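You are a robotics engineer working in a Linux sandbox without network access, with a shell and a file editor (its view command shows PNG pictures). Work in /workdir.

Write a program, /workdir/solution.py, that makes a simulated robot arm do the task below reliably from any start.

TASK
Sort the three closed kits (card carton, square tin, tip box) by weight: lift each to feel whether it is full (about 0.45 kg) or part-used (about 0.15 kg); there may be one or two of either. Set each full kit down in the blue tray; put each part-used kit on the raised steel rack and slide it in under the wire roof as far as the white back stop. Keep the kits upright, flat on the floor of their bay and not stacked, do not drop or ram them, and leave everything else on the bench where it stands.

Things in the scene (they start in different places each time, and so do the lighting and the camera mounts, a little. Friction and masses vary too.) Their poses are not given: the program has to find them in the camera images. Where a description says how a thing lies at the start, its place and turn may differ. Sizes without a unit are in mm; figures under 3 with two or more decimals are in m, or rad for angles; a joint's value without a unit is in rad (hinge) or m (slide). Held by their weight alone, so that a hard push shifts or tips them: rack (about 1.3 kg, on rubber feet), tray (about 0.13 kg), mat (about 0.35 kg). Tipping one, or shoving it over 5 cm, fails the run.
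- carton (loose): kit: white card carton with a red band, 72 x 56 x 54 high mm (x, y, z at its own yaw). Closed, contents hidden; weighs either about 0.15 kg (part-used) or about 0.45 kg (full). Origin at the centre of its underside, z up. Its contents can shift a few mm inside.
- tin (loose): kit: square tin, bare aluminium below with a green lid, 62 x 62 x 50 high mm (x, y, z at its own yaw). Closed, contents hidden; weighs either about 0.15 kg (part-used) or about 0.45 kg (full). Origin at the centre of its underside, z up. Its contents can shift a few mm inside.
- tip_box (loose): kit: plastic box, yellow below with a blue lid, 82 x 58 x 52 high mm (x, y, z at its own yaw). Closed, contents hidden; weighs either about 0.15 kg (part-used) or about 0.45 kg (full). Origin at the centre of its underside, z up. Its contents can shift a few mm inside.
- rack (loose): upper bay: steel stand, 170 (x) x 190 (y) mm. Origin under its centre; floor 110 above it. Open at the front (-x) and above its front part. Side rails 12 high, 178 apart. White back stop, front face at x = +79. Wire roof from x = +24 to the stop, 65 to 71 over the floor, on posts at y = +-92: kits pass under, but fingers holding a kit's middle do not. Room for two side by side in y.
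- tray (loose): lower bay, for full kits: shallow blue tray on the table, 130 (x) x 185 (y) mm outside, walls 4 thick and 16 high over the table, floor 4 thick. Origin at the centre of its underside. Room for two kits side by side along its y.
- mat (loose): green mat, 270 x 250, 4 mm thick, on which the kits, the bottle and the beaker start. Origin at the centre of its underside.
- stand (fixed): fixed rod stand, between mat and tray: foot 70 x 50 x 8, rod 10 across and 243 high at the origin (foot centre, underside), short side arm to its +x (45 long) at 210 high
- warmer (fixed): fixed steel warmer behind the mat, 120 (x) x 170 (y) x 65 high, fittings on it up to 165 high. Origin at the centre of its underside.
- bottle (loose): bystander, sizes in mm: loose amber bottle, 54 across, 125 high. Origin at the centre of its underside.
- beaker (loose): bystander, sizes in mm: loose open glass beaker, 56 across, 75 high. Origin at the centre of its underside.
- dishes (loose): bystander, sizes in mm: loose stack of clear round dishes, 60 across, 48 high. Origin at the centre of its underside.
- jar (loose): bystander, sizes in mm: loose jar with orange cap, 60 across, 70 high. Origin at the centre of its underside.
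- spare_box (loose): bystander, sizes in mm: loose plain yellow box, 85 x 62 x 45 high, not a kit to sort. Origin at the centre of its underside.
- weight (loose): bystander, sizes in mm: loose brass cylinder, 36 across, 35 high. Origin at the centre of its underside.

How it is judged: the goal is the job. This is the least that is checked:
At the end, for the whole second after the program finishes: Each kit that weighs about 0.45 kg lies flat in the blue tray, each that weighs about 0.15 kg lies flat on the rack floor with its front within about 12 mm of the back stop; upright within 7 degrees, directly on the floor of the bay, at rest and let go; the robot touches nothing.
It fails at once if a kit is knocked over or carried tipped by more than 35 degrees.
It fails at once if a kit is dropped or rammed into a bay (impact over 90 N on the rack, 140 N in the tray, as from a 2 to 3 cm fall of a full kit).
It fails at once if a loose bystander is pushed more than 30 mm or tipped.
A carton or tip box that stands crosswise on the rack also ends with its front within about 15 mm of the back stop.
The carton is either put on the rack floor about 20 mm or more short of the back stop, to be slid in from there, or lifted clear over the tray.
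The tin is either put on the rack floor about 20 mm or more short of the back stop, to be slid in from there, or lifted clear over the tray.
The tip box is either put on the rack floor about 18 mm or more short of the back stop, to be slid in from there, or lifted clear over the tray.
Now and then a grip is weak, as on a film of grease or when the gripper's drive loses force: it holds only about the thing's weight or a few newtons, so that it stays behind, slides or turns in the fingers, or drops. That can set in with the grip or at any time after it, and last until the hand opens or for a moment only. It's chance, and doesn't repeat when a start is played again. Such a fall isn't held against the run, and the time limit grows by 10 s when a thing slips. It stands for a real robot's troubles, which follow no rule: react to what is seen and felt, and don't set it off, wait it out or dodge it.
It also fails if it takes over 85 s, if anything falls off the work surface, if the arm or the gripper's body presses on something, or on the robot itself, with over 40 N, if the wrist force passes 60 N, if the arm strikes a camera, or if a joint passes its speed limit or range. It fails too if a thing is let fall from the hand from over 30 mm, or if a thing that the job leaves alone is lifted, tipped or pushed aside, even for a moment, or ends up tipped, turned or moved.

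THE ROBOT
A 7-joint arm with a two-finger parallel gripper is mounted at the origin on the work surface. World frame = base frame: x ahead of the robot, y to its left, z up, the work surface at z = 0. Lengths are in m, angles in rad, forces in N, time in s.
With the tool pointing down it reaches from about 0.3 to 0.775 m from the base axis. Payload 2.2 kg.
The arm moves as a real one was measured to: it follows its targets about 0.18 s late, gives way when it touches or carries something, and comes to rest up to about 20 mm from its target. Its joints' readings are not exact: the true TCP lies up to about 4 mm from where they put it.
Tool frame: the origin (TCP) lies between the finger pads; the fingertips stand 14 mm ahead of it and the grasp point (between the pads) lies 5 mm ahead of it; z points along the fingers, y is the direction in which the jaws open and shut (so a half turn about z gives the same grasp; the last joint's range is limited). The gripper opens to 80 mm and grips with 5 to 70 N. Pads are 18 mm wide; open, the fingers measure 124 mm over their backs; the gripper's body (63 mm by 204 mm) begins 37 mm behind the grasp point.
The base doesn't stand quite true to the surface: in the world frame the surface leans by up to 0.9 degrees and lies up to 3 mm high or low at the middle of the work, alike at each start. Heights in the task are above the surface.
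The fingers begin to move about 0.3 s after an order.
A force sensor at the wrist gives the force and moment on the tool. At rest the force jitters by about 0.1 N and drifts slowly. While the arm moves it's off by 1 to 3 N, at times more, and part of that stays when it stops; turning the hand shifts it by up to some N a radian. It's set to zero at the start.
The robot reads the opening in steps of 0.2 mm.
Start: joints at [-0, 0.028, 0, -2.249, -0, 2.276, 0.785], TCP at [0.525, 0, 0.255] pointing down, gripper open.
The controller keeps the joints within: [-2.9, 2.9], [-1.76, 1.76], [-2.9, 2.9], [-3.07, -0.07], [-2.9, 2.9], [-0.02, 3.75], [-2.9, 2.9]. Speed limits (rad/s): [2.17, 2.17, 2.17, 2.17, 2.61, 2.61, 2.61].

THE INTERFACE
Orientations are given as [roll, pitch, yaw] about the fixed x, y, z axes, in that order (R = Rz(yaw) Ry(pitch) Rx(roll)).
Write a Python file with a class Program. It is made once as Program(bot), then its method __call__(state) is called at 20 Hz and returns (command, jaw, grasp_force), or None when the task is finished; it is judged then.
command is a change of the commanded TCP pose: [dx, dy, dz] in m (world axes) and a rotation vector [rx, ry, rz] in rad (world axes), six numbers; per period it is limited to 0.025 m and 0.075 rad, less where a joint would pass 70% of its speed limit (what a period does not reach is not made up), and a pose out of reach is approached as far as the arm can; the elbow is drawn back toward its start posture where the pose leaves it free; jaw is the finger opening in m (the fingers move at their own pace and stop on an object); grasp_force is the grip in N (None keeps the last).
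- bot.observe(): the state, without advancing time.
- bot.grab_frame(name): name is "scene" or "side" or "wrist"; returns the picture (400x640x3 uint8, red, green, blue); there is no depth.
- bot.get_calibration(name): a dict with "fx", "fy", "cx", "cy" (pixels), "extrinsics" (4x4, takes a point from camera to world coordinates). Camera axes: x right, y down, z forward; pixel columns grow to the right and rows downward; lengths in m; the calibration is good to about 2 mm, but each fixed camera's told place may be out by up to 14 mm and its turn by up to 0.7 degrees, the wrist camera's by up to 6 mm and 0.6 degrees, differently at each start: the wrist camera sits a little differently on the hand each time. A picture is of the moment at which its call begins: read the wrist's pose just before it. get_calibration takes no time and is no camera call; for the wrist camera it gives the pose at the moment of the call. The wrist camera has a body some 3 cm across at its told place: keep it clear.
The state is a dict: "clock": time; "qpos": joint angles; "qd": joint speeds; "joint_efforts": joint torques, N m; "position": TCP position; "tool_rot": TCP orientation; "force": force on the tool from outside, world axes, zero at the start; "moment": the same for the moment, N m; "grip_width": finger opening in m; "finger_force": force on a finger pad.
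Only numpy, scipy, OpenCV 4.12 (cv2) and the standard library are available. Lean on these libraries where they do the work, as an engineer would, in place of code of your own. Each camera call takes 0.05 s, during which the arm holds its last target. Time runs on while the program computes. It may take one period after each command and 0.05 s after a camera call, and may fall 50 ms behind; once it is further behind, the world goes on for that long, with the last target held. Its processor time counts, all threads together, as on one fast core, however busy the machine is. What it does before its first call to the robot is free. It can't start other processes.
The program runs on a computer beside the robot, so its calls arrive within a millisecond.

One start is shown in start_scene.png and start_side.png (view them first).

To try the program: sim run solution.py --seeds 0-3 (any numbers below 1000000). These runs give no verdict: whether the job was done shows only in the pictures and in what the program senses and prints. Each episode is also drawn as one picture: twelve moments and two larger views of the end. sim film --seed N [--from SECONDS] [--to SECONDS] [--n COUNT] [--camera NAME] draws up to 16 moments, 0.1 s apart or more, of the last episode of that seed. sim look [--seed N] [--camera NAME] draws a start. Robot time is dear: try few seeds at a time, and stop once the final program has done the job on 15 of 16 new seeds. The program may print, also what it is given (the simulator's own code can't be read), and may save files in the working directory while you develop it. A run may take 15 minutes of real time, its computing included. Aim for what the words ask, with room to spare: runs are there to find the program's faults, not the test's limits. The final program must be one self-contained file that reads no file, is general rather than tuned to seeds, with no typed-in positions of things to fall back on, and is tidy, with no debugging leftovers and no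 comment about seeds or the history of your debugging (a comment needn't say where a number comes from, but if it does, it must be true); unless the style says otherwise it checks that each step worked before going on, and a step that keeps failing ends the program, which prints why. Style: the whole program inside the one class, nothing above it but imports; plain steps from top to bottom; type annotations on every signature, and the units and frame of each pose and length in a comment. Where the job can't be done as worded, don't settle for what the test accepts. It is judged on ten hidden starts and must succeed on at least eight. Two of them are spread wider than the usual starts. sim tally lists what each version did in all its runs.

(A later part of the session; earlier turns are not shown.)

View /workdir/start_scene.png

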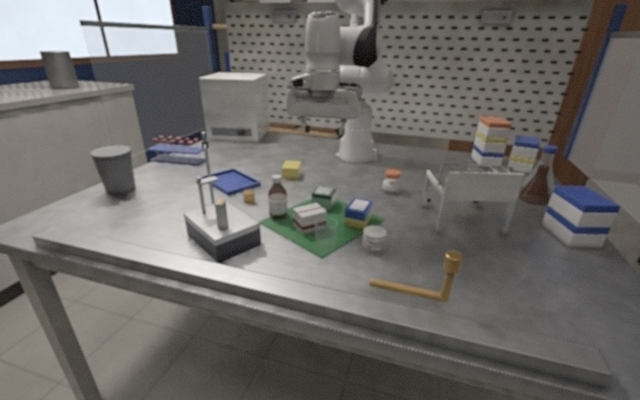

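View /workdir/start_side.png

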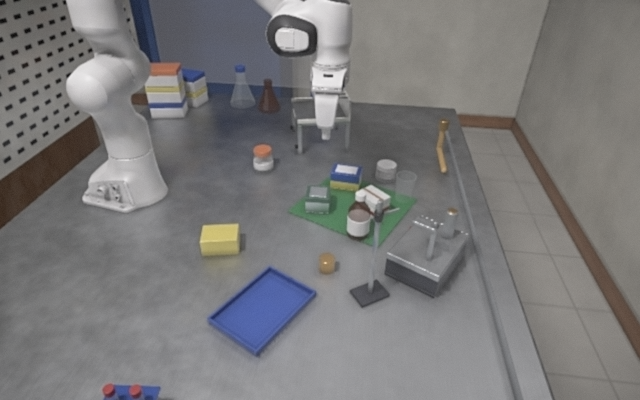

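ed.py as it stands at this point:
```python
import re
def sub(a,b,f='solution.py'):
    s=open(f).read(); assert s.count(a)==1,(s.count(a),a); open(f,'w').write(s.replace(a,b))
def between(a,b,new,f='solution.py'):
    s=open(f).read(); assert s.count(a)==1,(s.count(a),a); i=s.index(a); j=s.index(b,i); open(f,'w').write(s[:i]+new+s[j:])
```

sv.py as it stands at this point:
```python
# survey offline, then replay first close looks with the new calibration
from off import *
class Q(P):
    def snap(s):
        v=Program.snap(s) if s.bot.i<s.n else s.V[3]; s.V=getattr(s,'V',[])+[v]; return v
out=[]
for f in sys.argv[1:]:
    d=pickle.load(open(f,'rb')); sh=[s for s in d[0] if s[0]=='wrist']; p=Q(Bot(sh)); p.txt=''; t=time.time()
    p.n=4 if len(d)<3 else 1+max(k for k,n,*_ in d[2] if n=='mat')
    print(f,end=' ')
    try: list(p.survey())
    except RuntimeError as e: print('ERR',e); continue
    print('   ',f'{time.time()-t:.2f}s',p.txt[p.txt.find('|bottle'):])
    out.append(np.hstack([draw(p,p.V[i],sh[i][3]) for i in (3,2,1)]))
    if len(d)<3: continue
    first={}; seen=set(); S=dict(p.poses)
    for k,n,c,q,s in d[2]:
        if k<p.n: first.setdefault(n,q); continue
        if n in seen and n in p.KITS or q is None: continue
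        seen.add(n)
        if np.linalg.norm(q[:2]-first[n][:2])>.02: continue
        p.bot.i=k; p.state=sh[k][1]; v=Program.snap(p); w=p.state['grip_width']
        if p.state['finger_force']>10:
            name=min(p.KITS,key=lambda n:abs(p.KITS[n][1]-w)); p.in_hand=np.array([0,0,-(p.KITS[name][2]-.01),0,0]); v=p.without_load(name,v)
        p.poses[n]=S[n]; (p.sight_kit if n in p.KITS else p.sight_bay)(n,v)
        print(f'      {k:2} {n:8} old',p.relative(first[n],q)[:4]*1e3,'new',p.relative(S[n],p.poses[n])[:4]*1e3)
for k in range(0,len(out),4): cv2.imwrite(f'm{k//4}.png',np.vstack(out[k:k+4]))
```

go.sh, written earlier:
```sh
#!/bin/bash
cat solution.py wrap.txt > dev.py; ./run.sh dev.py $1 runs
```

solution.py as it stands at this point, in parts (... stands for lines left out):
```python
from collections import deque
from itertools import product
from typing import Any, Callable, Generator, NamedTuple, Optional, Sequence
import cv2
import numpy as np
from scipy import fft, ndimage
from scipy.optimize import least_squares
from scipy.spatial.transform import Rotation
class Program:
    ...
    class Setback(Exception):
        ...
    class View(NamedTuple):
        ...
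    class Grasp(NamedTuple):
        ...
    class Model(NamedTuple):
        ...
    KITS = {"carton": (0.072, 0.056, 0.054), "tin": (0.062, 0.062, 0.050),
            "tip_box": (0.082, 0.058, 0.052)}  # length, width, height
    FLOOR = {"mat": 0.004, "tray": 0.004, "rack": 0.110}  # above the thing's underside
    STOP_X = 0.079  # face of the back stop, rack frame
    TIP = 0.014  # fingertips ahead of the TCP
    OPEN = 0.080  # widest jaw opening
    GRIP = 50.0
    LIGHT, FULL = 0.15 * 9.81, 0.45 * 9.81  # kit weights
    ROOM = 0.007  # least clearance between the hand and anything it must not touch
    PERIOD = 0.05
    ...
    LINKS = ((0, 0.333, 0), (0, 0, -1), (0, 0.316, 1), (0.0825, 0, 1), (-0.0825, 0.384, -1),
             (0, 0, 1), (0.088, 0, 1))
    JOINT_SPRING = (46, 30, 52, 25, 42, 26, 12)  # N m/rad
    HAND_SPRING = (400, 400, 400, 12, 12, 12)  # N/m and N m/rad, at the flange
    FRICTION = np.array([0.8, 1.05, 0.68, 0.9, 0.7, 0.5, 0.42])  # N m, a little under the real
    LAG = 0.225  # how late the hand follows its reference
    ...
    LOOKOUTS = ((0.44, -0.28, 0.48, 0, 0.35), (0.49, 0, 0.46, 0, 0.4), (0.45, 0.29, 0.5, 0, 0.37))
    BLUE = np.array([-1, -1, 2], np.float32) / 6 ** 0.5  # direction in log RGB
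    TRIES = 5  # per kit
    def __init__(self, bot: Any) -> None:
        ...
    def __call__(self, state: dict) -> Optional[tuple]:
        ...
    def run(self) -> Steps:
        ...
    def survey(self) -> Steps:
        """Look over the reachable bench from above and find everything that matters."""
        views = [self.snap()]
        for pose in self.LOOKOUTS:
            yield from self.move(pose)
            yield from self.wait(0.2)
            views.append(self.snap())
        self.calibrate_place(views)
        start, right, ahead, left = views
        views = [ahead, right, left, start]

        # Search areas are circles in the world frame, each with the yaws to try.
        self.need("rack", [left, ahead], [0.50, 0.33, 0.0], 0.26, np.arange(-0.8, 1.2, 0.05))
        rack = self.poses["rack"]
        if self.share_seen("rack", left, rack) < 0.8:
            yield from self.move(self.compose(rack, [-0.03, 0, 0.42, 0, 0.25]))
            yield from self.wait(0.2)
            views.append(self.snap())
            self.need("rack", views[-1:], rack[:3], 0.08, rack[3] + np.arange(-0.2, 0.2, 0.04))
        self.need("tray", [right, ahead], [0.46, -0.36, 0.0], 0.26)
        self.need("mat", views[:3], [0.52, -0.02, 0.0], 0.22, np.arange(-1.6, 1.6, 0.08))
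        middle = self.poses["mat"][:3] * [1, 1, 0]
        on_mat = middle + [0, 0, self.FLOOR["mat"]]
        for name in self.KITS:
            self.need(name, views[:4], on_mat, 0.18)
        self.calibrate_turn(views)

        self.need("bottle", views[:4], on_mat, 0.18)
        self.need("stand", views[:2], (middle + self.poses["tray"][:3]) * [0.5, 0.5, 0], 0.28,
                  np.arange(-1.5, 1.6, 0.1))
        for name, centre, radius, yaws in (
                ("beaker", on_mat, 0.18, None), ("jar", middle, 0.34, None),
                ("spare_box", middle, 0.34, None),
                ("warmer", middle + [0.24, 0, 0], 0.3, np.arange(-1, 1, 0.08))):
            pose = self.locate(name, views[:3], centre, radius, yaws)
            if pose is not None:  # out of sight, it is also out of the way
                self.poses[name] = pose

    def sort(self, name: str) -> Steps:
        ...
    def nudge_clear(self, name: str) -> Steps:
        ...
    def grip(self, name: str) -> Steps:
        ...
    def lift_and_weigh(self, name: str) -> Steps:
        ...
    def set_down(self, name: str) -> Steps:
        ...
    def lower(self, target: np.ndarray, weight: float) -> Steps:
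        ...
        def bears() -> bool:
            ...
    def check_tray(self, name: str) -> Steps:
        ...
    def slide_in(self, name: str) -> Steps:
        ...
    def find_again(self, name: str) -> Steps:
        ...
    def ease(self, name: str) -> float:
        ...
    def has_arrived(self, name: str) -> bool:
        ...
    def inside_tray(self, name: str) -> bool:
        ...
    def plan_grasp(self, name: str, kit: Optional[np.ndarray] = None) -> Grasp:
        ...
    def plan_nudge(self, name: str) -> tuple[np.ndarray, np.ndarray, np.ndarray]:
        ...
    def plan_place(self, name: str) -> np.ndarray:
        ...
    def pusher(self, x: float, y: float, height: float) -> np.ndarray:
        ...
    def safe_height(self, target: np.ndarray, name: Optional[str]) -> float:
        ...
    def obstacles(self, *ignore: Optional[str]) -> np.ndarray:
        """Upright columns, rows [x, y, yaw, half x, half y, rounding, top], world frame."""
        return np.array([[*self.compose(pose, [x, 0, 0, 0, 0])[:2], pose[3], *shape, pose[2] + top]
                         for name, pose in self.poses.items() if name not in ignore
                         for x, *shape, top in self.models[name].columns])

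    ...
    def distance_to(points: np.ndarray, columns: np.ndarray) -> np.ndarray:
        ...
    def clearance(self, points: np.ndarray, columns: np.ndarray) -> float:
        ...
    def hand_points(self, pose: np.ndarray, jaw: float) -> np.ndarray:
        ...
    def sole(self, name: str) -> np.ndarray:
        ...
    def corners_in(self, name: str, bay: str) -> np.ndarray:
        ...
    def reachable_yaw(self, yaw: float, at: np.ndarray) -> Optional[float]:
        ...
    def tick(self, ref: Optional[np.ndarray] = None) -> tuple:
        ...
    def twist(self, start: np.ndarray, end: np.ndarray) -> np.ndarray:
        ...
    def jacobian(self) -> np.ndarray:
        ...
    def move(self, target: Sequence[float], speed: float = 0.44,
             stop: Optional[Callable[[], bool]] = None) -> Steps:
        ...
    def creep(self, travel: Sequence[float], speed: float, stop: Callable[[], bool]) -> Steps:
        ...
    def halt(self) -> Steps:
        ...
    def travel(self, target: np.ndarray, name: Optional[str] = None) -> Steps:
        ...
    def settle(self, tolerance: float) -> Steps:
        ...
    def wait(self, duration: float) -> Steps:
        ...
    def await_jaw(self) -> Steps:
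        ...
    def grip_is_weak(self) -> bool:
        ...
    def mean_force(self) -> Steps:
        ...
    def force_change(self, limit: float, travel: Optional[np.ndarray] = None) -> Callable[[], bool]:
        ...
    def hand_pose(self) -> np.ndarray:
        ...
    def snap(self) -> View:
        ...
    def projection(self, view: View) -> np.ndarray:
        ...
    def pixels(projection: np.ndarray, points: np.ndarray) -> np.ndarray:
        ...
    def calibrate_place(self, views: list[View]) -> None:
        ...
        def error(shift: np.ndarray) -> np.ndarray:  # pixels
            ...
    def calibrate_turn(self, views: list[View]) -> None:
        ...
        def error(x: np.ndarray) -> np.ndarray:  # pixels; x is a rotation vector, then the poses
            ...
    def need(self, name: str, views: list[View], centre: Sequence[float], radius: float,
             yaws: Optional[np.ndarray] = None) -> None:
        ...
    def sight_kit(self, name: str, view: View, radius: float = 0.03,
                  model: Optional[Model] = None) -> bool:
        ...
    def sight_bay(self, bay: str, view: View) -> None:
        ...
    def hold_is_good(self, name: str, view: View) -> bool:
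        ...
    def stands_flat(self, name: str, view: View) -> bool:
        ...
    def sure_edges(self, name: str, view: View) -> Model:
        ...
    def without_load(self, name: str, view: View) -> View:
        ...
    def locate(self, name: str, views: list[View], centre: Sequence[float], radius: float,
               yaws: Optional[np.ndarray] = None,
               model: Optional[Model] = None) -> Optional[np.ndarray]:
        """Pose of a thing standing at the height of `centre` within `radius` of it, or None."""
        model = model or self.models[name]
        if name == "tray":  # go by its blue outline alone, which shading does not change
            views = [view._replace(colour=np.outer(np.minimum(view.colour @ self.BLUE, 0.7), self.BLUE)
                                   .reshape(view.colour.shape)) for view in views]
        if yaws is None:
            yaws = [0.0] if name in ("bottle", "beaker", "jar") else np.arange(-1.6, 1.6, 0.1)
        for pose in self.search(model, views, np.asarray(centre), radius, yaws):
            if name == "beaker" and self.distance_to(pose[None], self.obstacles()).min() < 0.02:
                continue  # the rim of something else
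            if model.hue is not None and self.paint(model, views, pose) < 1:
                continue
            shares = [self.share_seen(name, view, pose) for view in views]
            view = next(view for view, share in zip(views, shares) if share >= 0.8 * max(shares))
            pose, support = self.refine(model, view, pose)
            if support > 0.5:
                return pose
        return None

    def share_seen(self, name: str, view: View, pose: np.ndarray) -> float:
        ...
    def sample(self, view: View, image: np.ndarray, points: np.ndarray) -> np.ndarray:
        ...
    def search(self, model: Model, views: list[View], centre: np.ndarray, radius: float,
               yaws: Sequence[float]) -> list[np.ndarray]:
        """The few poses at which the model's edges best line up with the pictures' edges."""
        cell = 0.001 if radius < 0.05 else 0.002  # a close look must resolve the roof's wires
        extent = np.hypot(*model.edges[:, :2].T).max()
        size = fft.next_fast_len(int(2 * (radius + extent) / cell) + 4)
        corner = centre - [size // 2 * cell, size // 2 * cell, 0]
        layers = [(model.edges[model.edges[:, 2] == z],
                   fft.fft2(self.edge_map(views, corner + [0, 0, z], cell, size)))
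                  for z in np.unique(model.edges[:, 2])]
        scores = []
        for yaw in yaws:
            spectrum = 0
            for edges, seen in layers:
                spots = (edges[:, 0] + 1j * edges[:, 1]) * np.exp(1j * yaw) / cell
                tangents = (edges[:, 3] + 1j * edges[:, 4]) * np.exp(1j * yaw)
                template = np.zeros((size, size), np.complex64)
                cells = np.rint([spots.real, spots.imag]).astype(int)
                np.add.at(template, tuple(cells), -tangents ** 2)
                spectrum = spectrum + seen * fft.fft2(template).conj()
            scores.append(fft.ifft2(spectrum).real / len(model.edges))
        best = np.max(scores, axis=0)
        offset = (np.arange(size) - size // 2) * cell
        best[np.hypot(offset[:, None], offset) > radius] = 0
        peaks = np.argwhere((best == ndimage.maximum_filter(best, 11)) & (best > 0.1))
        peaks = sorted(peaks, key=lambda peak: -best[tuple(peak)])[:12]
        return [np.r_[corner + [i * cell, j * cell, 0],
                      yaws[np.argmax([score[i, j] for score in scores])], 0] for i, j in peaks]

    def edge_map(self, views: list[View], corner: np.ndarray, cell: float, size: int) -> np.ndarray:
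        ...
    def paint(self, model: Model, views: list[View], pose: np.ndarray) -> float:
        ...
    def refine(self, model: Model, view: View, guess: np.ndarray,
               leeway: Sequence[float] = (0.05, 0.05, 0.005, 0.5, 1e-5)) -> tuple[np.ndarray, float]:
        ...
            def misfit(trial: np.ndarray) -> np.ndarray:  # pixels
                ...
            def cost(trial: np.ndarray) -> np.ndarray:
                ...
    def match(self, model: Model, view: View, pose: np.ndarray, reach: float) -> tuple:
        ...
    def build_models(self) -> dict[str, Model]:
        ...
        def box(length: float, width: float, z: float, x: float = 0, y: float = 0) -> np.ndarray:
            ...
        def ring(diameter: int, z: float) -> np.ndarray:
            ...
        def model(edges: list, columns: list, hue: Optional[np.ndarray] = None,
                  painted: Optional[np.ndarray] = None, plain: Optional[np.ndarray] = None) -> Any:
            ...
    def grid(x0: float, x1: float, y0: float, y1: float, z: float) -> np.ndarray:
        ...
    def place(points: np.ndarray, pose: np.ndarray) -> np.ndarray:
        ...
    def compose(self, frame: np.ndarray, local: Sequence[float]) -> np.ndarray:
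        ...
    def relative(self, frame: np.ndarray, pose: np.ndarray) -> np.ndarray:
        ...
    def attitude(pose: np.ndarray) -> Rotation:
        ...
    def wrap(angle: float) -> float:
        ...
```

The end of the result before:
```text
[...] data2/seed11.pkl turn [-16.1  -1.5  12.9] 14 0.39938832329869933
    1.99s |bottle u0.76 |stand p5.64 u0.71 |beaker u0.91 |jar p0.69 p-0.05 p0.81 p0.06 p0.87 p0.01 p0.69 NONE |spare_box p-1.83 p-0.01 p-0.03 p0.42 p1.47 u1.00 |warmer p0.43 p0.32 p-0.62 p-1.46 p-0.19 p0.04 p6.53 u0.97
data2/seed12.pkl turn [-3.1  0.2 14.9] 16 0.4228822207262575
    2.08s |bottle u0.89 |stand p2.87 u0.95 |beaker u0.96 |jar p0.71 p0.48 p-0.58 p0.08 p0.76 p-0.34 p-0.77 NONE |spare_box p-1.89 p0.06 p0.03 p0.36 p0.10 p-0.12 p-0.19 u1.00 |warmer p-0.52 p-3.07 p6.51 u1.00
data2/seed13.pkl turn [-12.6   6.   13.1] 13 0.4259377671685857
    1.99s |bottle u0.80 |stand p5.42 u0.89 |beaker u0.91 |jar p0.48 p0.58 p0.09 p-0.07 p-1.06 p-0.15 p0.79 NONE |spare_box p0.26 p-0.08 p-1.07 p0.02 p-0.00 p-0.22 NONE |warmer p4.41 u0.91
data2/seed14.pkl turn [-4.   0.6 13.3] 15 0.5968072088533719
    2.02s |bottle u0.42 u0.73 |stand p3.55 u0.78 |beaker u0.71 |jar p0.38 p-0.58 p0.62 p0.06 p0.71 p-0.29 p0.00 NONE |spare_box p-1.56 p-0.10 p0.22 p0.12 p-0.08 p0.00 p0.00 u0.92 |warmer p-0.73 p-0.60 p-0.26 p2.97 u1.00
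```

```bash
cd /workdir && python3 - <<'E'
from ed import *
sub("key=lambda peak: -best[tuple(peak)])[:12]","key=lambda peak: -best[tuple(peak)])[:40]")
E
OMP_NUM_THREADS=1 python3 sv.py runs/seed[6-9].pkl runs/seed1[5-8].pkl data2/seed{3,4,5,10,11,12,13,14}.pkl | grep -v " old " | sed 's/ p-\?[0-9.]*//g'
```

View /workdir/m0.png

View /workdir/m2.png

```text
runs/seed6.pkl turn [-6.5 -4.7  9.4] 15 0.49957230171315503
    2.09s |bottle u0.67 |stand u0.80 |beaker u0.95 |jar u1.00 |spare_box NONE |warmer u0.89
runs/seed7.pkl turn [-11.2  -6.3   4. ] 17 0.6404833325489924
    1.98s |bottle u0.80 |stand u0.82 |beaker u0.85 |jar u0.26 NONE |spare_box u1.00 |warmer u1.00
runs/seed8.pkl turn [-14.8   2.5  16.6] 19 0.6691677266615123
    2.28s |bottle u0.87 |stand u0.87 |beaker u0.96 |jar u1.00 |spare_box u1.00 |warmer u0.28 u0.73
runs/seed9.pkl turn [-11.8   6.5  10.2] 17 0.667142289469562
    2.03s |bottle u0.82 |stand u0.80 |beaker u0.80 |jar u0.93 |spare_box u1.00 |warmer u1.00
runs/seed15.pkl turn [-6.6 -6.3 12.6] 18 0.5773884414503918
    2.09s |bottle u0.71 |stand u0.75 |beaker u0.82 |jar u1.00 |spare_box NONE |warmer u1.00
runs/seed16.pkl turn [-11.9  -2.5  11. ] 16 0.5957359232990209
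    2.05s |bottle u0.65 |stand u0.84 |beaker u0.87 |jar u0.82 |spare_box u1.00 |warmer u0.94
runs/seed17.pkl turn [-13.5   8.8  16.9] 18 0.7955150419248527
    2.12s |bottle u0.78 |stand u0.85 |beaker u1.00 |jar u0.98 |spare_box u1.00 |warmer u0.74
runs/seed18.pkl turn [-10.9   1.8  15.2] 17 0.6913986312991615
    2.23s |bottle u0.77 |stand u0.85 |beaker u0.98 |jar u1.00 |spare_box u1.00 |warmer u1.00
data2/seed3.pkl turn [ 4.3 -2.6 10.7] 10 0.41914046887553574
    1.93s |bottle u0.95 |stand u0.79 |beaker u0.80 |jar u0.27 u1.00 |spare_box u0.75 |warmer u0.86
data2/seed4.pkl turn [-4.2 -3.4  7.7] 13 0.4284159830035104
    2.05s |bottle u0.72 |stand u0.70 |beaker u0.95 |jar u0.98 |spare_box NONE |warmer u0.89
data2/seed5.pkl turn [-8.2  0.1 15.9] 15 0.6170379994791022
    2.06s |bottle u0.72 |stand u0.81 |beaker u0.98 |jar NONE |spare_box u1.00 |warmer u0.95
data2/seed10.pkl turn [0.7 0.5 9.2] 13 0.5903049053785185
    2.03s |bottle u0.84 |stand u0.80 |beaker u0.95 |jar u0.95 |spare_box u0.68 |warmer u0.42 NONE
data2/seed11.pkl turn [-16.1  -1.5  12.9] 14 0.39938832329869933
    2.04s |bottle u0.76 |stand u0.71 |beaker u0.91 |jar NONE |spare_box u1.00 |warmer u0.97
data2/seed12.pkl turn [-3.1  0.2 14.9] 16 0.4228822207262575
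    2.29s |bottle u0.89 |stand u0.95 |beaker u0.96 |jar u0.74 |spare_box u1.00 |warmer u1.00
data2/seed13.pkl turn [-12.6   6.   13.1] 13 0.4259377671685857
    1.99s |bottle u0.80 |stand u0.89 |beaker u0.91 |jar NONE |spare_box u1.00 |warmer u0.91
data2/seed14.pkl turn [-4.   0.6 13.3] 15 0.5968072088533719
    2.11s |bottle u0.42 u0.73 |stand u0.78 |beaker u0.71 |jar u1.00 |spare_box u0.92 |warmer u1.00
```

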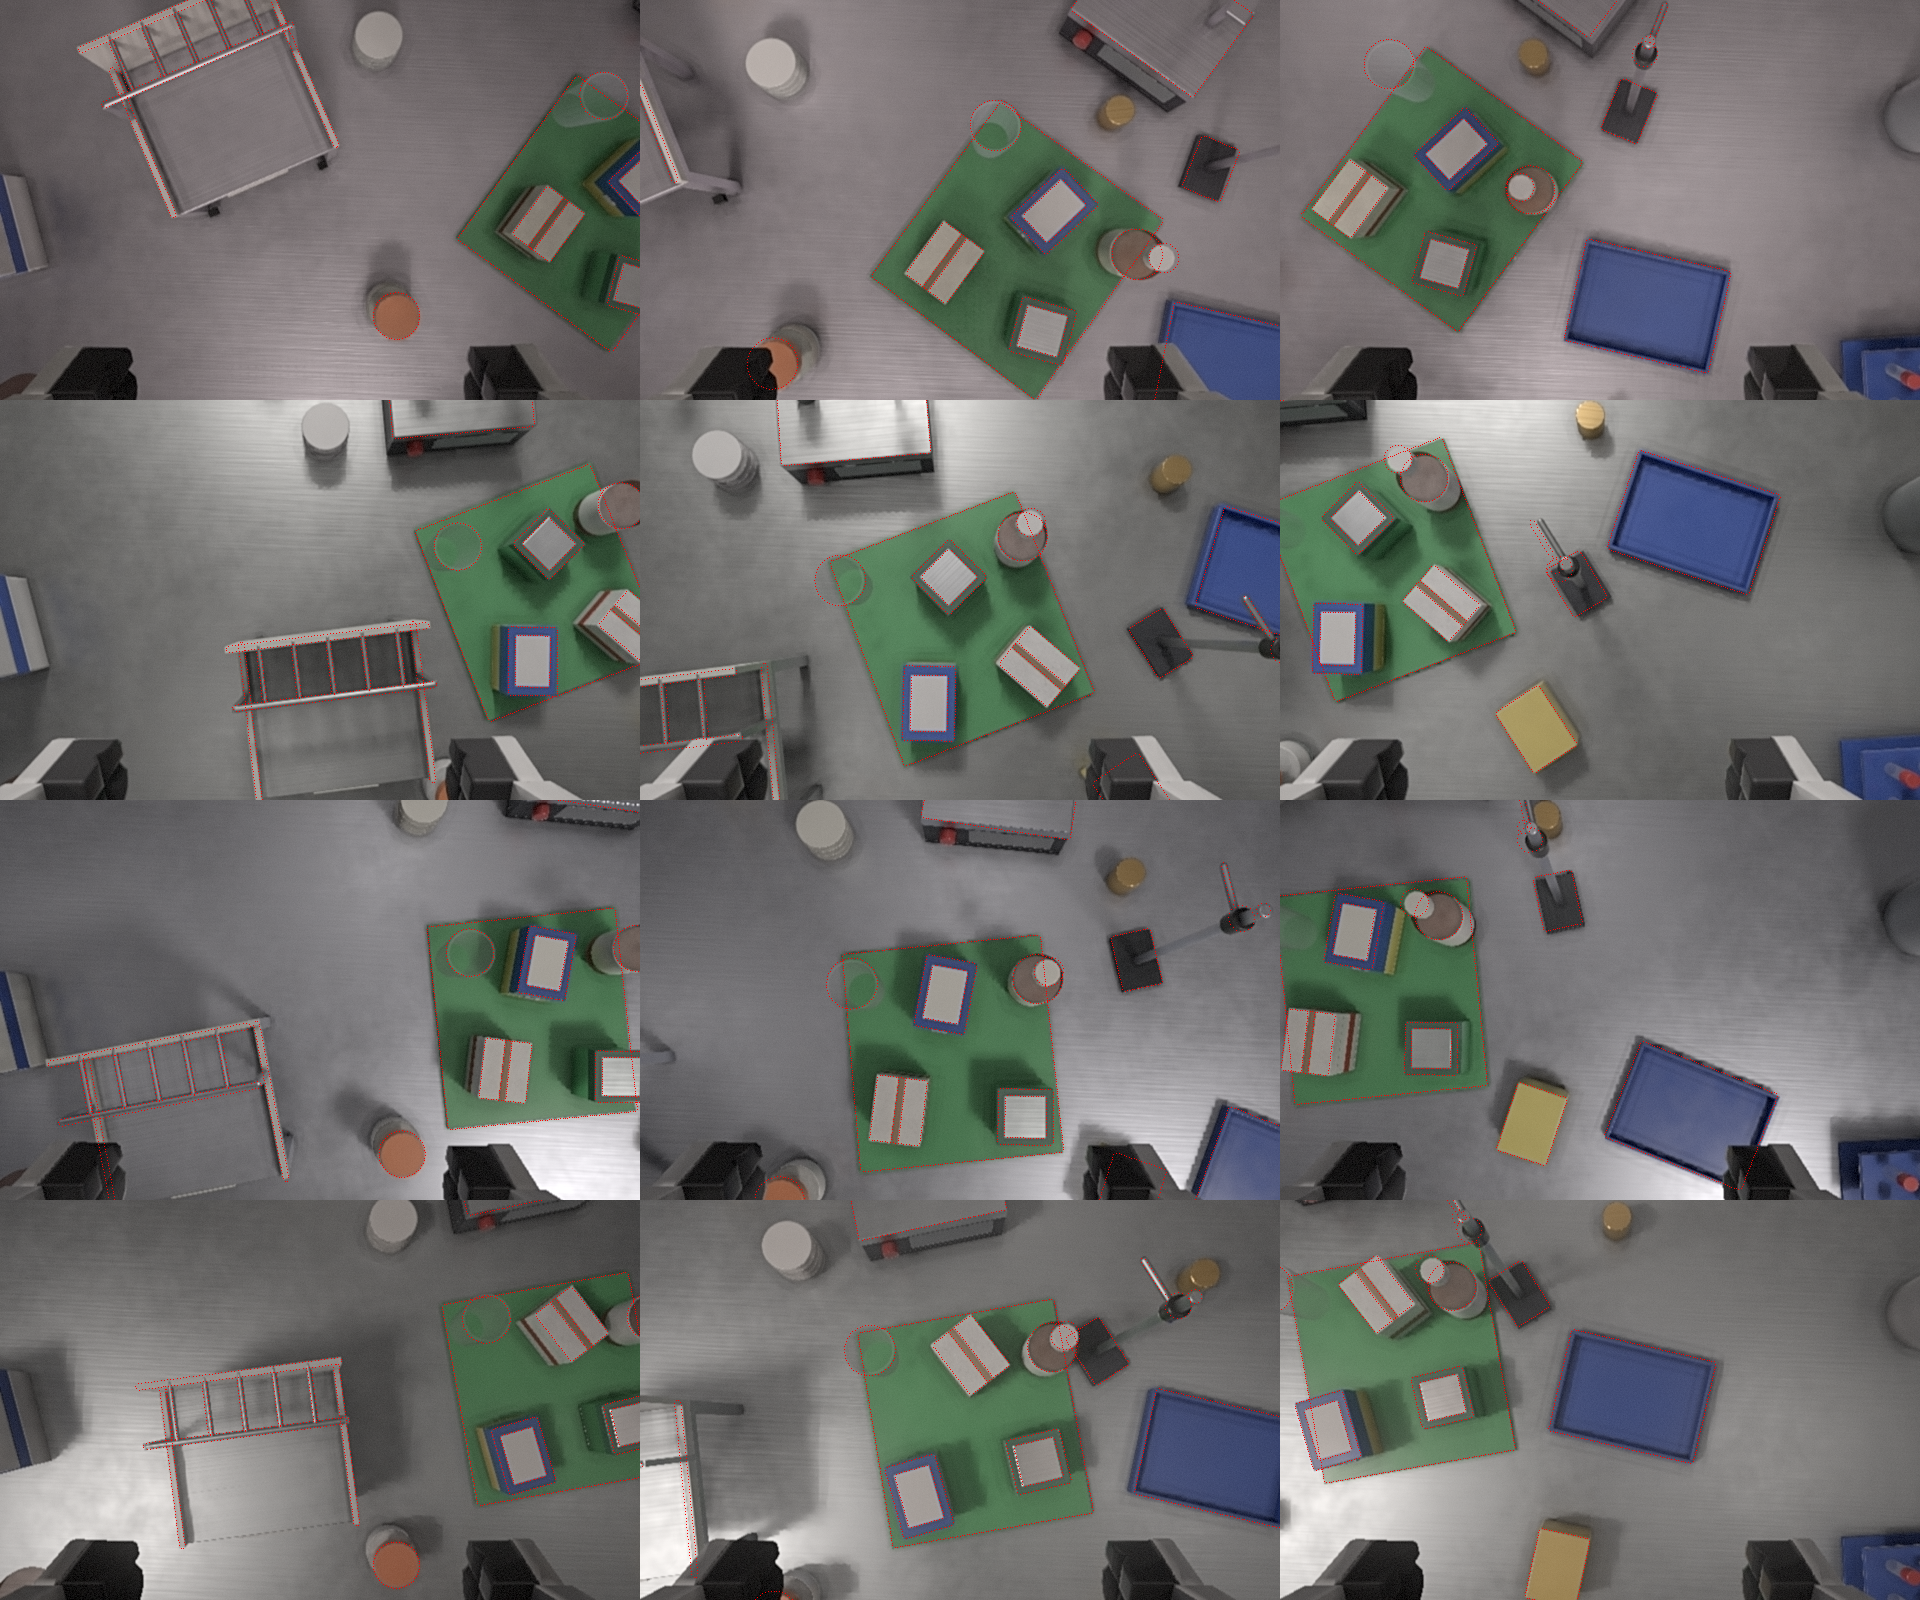

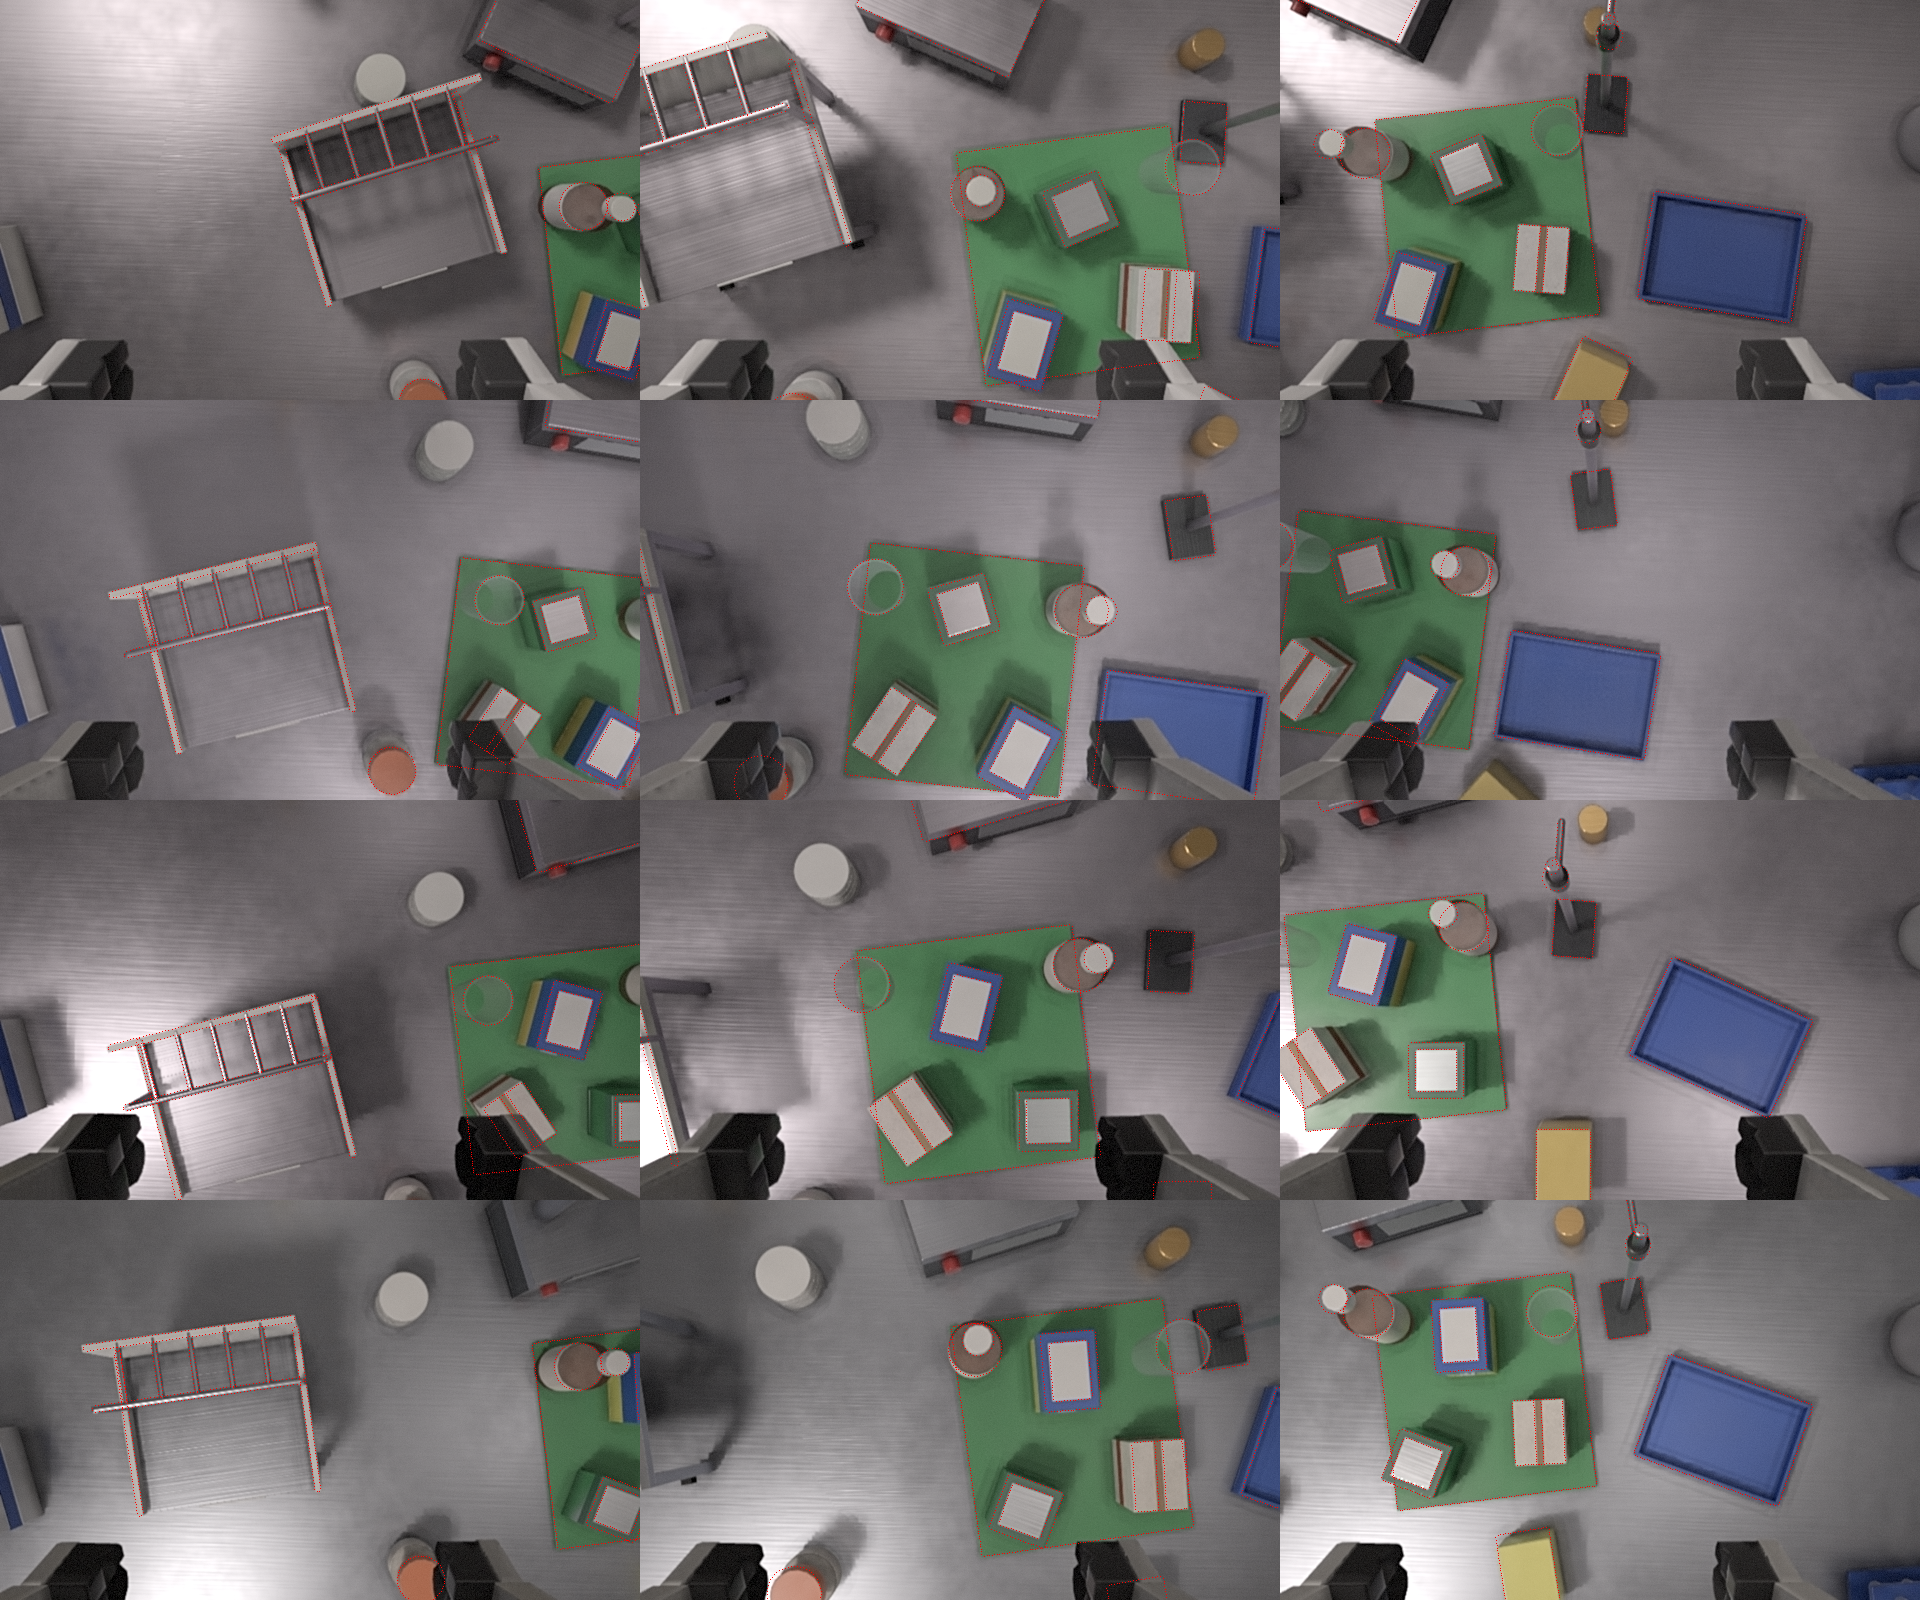

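```bash
cd /workdir && python3 - <<'E'
from ed import *
l='''        self.need("tray", [right, ahead], [0.46, -0.36, 0.0], 0.26)
'''
sub(l,'')
sub('''        self.need("bottle", views[:4]''',l+'''        self.need("bottle", views[:4]''')
sub('''pose = self.locate(name, views[:3], centre, radius, yaws)''','''pose = self.locate(name, views[:4], centre, radius, yaws)''')
E
cat >> wrap.txt <<'E'
    def lower(s,t,w):
        r=yield from super().lower(t,w)
        if t[2]>.12:
            v=s.snap(); old=s.poses['rack']; n=min(s.KITS,key=lambda n:abs(s.KITS[n][1]-s.state['grip_width']))
            q=_Base.locate(s,'rack',[s.without_load(n,v)],old[:3],.02,old[3]+np.arange(-2,3)*.025)
            print('rack at touch',None if q is None else s.relative(old,q)*1e3)
        return r
E
OMP_NUM_THREADS=1 python3 sv.py runs/seed[6-9].pkl runs/seed1[5-8].pkl data2/seed{3,4,5,10,11,12,13,14}.pkl | grep -v "rack *old\|tin  \|carton  \|tip_box  " | sed 's/ p-\?[0-9.]*//g'
```

```text
runs/seed6.pkl turn [-6.5 -4.7  9.4] 14 0.5366271198235812
    2.09s |bottle u0.67 |stand u0.79 |beaker u0.96 |jar u1.00 |spare_box NONE |warmer u0.31 u0.34 u0.22 u0.88
       8 tray     old [ 6.3  1.8 -1.2 15.1] new [ 4.9  1.9 -0.3 11.9]
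       9 tray     old [ 5.2  1.  -0.9 13.9] new [ 4.1  1.2 -0.6 12.5]
      12 tray     old [ 7.3  2.3 -1.9 13.8] new [ 5.3  2.2 -0.3 11.3]
      13 tray     old [ 6.7  1.3 -2.  11. ] new [ 4.8  1.4 -0.9  9.9]
runs/seed7.pkl turn [-11.2  -6.3   4. ] 16 0.6808370651533142
    2.11s |bottle u0.78 |stand u0.80 |beaker u0.82 |jar u0.26 NONE |spare_box u1.00 |warmer u1.00
      10 tray     old [10.9  9.6 -6.1  6.6] new [ 9.6  5.  -4.4  5.3]
      11 tray     old [10.8  8.4 -6.1 -1.5] new [ 9.9  4.3 -4.6 -1.2]
runs/seed8.pkl turn [-14.8   2.5  16.6] 18 0.7075345220885778
    2.21s |bottle u0.90 |stand u0.86 |beaker u1.00 |jar u1.00 |spare_box u1.00 |warmer u0.41 u0.26 u0.75
       7 tray     old [ 6.7  2.  -0.3 14.4] new [ 6.6  2.1 -0.8  9.3]
       8 tray     old [5.7 1.1 0.9 7.5] new [5.7 1.7 0.2 4.8]
      11 tray     old [ 8.   2.3 -2.2 12.5] new [ 7.   2.2 -1.2  7.9]
      12 tray     old [8.2 1.7 0.7 7.3] new [6.8 2.  2.  5.4]
runs/seed9.pkl turn [-11.8   6.5  10.2] 16 0.7115445390553248
    1.96s |bottle u0.82 |stand u0.80 |beaker u0.80 |jar u0.93 |spare_box u1.00 |warmer u0.32 u1.00
      10 tray     old [ 2.2  5.5 -3.1  9.5] new [ 5.4  3.6 -3.2  6.5]
      11 tray     old [ 1.7  4.4 -2.4  8.4] new [ 4.7  3.1 -2.4  6.9]
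runs/seed15.pkl turn [-6.6 -6.3 12.6] 17 0.6134516921941837
    2.00s |bottle u0.71 |stand u0.83 |beaker u0.76 |jar u0.98 |spare_box NONE |warmer u0.98
       6 tray     old [ 9.   1.3 -5.5 10.1] new [ 6.9  1.3 -4.7  8.5]
       7 tray     old [ 8.4  0.7 -5.8  7. ] new [ 6.1  0.8 -4.8  6.5]
       9 tray     old [ 9.2  0.1 -6.2  8. ] new [ 6.8  0.3 -5.   6.7]
      13 tray     old [ 8.7  2.5 -5.8 10. ] new [ 6.6  2.4 -4.8  8. ]
      14 tray     old [ 8.6  0.8 -5.6  7.6] new [ 6.2  0.9 -4.6  5.9]
      18 tray     old [ 8.8  2.4 -5.9 10.7] new [ 6.6  2.3 -4.9  8.3]
      19 tray     old [ 8.6  0.8 -5.6  7.4] new [ 6.2  0.9 -4.7  5. ]
      23 tray     old [ 8.9  2.5 -6.  10.7] new [ 6.7  2.4 -5.   8.7]
      24 tray     old [ 8.6  0.5 -5.5  6.8] new [ 6.3  0.6 -4.4  5. ]
runs/seed16.pkl turn [-11.9  -2.4  11. ] 15 0.6378215374111603
    2.01s |bottle u0.75 |stand u0.86 |beaker u0.89 |jar u0.84 |spare_box u1.00 |warmer u0.94
       6 tray     old [ 6.6  4.9 -1.7  8.3] new [ 6.3  2.4 -1.3  5.5]
       7 tray     old [ 7.   3.6 -2.2  6.1] new [ 6.3  1.4 -1.1  5.3]
runs/seed17.pkl turn [-13.5   8.8  16.9] 17 0.8437969450824333
    2.25s |bottle u0.75 |stand u0.88 |beaker u0.98 |jar u1.00 |spare_box u1.00 |warmer u0.76
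      14 tray     old [ 8.1  5.7 -6.9  9.8] new [ 9.5  5.  -5.8  5.5]
      15 tray     old [ 8.9  4.6 -8.5  7.3] new [ 9.1  4.  -5.6  3.8]
runs/seed18.pkl turn [-10.9   1.8  15.1] 15 0.5978210012041648
    2.14s |bottle u0.77 |stand u0.85 |beaker u1.00 |jar u1.00 |spare_box u1.00 |warmer u1.00
       6 tray     old [ 5.   8.9 -3.5  6.2] new [ 6.7  6.6 -2.7  3.7]
       7 tray     old [ 5.9  7.6 -4.3  4.6] new [ 7.   5.6 -2.9  3.4]
data2/seed3.pkl turn [ 5.  -2.8 10.8] 9 0.4665081150988076
    1.93s |bottle u0.92 |stand u0.82 |beaker u0.76 |jar u0.27 u1.00 |spare_box u0.78 |warmer u0.83
data2/seed4.pkl turn [-4.2 -3.4  7.7] 12 0.46588983389187805
    2.00s |bottle u0.70 |stand u0.71 |beaker u0.96 |jar u0.98 |spare_box NONE |warmer u0.89
data2/seed5.pkl turn [-8.1  0.3 15.3] 14 0.7162537197997865
    2.05s |bottle u0.73 |stand u0.81 |beaker u1.00 |jar NONE |spare_box u1.00 |warmer u0.40 u0.95
data2/seed10.pkl turn [0.8 0.5 9.2] 12 0.6420023506851645
    1.97s |bottle u0.84 |stand u0.80 |beaker u0.96 |jar u0.91 |spare_box u0.75 |warmer u0.81
data2/seed11.pkl turn [-16.1  -1.5  12.9] 13 0.4285194435501845
    2.06s |bottle u0.76 |stand u0.69 |beaker u0.93 |jar NONE |spare_box u1.00 |warmer u0.40 u0.96
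data2/seed12.pkl turn [-3.1  0.2 14.9] 15 0.45289527878998126
    2.16s |bottle u0.84 |stand u0.94 |beaker u0.96 |jar u0.74 |spare_box u1.00 |warmer u1.00
data2/seed13.pkl turn [-12.6   6.1  13.1] 12 0.4615370140052901
    2.04s |bottle u0.80 |stand u0.89 |beaker u0.93 |jar NONE |spare_box u1.00 |warmer u0.91
data2/seed14.pkl turn [-4.   0.6 13.3] 14 0.643588739477083
    2.11s |bottle u0.40 u0.73 |stand u0.78 |beaker u0.71 |jar u1.00 |spare_box u0.92 |warmer u1.00
```

```bash
cd /workdir && python3 - <<'E'
from ed import *
sub('''pose = self.locate(name, views[:4], centre, radius, yaws)''','''pose = self.locate(name, views[:3], centre, radius, yaws)''')
sub('''            if name == "beaker" and self.distance_to(pose[None], self.obstacles()).min() < 0.02:
                continue  # the rim of something else
''','''            if name not in self.poses and self.clearance(pose[None], self.obstacles()) < 0.02:
                continue  # something else stands there
''')
sub('''                         for x, *shape, top in self.models[name].columns])''','''                         for x, *shape, top in self.models[name].columns]).reshape(-1, 7)''')
E
./go.sh 15,19-21
```

```text
seed 15: ran (51.13 s, 1.48 s of it while the program computed)
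  peaks (forces smoothed over 0.04 s; joint_speed as a share of its limit): {'wrist_N': 6.43, 'joint_speed': 0.61}
    turn [-6.62 -4.86 12.7 ] 17 0.6206355678460617
    carton: weighs 5.24 N
    hold [ -1.69  -0.14  -0.71   9.11 -14.95] 1.0
    place room 0.0691
    hold [ -1.66  -0.01  -0.47   9.21 -15.42] 1.0
    place room 0.0926
    touch [1.66 1.09 1.21 0.   0.  ]
    flat [-26.71  11.9 ] 1.0
    tray [36.39 77.5 ]
    carton: in the tray at 16.9 s
    tip_box: weighs 1.62 N
    hold [ 0.17  0.05  0.1   7.38 -7.12] 1.0
    place room 0.0490
    hold [  0.07  -0.07  -0.02  12.64 -11.12] 1.0
    place room 0.0496
    rack at touch None
    touch [ 0.74 -1.09  1.57  0.    0.  ]
    hit True -1.3216594158857395
    gap 0.0006 [ 37.9  -49.34 113.29  17.74  -0.  ]
    tip_box: in the rack at 32.0 s
    tin: weighs 1.59 N
    hold [-4.68  1.18  4.65  7.31 -8.33] 0.95
    place room 0.0112
    hold [  3.06   1.06   2.72   6.05 -15.05] 0.98
    place room 0.0112
    rack at touch None
    touch [ 0.21 -0.22 -1.81  0.    0.  ]
    hit True 0.9058715683386831
    tin: in the rack at 49.8 s
seed 19: ran (54.72 s, 1.47 s of it while the program computed)
  peaks (forces smoothed over 0.04 s; joint_speed as a share of its limit): {'wrist_N': 7.32, 'joint_speed': 0.7}
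    turn [-9.88  9.03 18.97] 17 0.6485759763985168
    carton: weighs 4.04 N
    hold [ -2.3    0.76  -0.82   4.6  -14.  ] 1.0
    place room 0.0825
    hold [ -2.82   0.62  -1.65   4.74 -10.14] 1.0
    place room 0.0767
    touch [0.44 0.17 2.74 0.   0.  ]
    flat [ -3.92 -16.65] 1.0
    tray [36.93 77.98]
    carton: in the tray at 18.4 s
    tip_box: weighs 1.77 N
    hold [-0.89  0.97  0.54  3.35 -8.07] 1.0
    place room 0.0505
    hold [ -1.77  -0.3    0.55  -0.86 -11.46] 1.0
    place room 0.0466
    rack at touch None
    touch [ 0.77 -0.53  1.82  0.    0.  ]
    hit True 0.1728401898042816
    gap -0.0010 [ 39.23 -49.1  110.57   7.81  -0.  ]
    tip_box: in the rack at 35.5 s
    tin: weighs 1.64 N
    hold [-0.34  4.31  1.65  3.44  2.88] 1.0
    place room 0.0118
    hold [ 3.66  1.13  1.78  2.67 -1.26] 0.98
    place room 0.0118
    rack at touch [-11.58   4.42  -0.03 -74.91   0.  ]
    touch [ 0.86 -1.2  -0.13  0.    0.  ]
    hit True 1.3122000390382225
    gap -0.0006 [ 48.78  39.71 110.06   6.39  -0.  ]
    tin: in the rack at 53.3 s
seed 20: ran (42.3 s, 1.6 s of it while the program computed)
  peaks (forces smoothed over 0.04 s; joint_speed as a share of its limit): {'wrist_N': 5.8, 'joint_speed': 0.65}
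    turn [-5.02 -2.16 10.26] 15 0.5032453010722142
    tin: weighs 4.15 N
    hold [  0.45  -0.06   4.6    8.85 -19.1 ] 0.98
    place room 0.0522
    hold [  0.11  -0.01   4.55  10.84 -19.68] 1.0
    place room 0.1071
    touch [ 0.56 -0.15 -0.23  0.    0.  ]
    flat [-1.74 25.09] 1.0
    tray [32.69 78.35]
    tin: in the tray at 18.7 s
    carton: put back: poorly held, or its weight unclear
    flat [ 11.49 -24.73] 1.0
    carton: weighs 1.85 N
    hold [-1.9   0.84 -1.8   4.62 -7.93] 1.0
    place room 0.1357
    hold [ -2.35  -0.51  -1.71  -2.86 -12.97] 1.0
    place room 0.2030
    rack at touch None
    touch [ 0.95 -0.23  3.88  0.    0.  ]
    hit True 1.9387512240119567
    gap 0.0031 [ 40.17  44.4  114.93  10.89   0.  ]
    carton: in the rack at 40.8 s
    stopped: no room to grip or to nudge the tip_box
seed 21: ran (53.63 s, 1.58 s of it while the program computed)
  peaks (forces smoothed over 0.04 s; joint_speed as a share of its limit): {'wrist_N': 6.19, 'joint_speed': 0.64}
    turn [-14.95   4.18   8.72] 17 0.6789887855362694
    tin: weighs 4.62 N
    hold [  0.34  -0.29   6.87   6.11 -38.43] 1.0
    place room 0.0926
    hold [  0.01  -0.     6.17   6.83 -37.07] 1.0
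    place room 0.1360
    touch [ 0.79  0.24 -0.66  0.    0.  ]
    flat [ 14.05 -16.97] 0.95
    tray [32.51 78.12]
    tin: in the tray at 17.8 s
    carton: weighs 4.75 N
    hold [ -1.4    0.25  -1.29  12.88 -14.62] 1.0
    place room 0.0100
    hold [ -1.32   0.38  -1.66  11.58 -12.17] 1.0
    place room 0.0100
    touch [0.65 0.49 3.39 0.   0.  ]
    flat [-9.64  4.01] 1.0
    tray [37.9  76.13]
    carton: in the tray at 29.1 s
    tip_box: weighs 1.85 N
    hold [ 0.3  -0.19  0.44 15.09 -2.42] 1.0
    place room 0.0594
    hold [ 0.13  0.22  0.22  7.85 -3.61] 1.0
    place room 0.0615
    rack at touch None
    touch [ 0.86 -1.31  0.85  0.    0.  ]
    hit True -1.4391621987064942
    gap -0.0002 [ 38.75 -50.23 111.4   18.62   0.  ]
    tip_box: in the rack at 52.3 s
4 run
```

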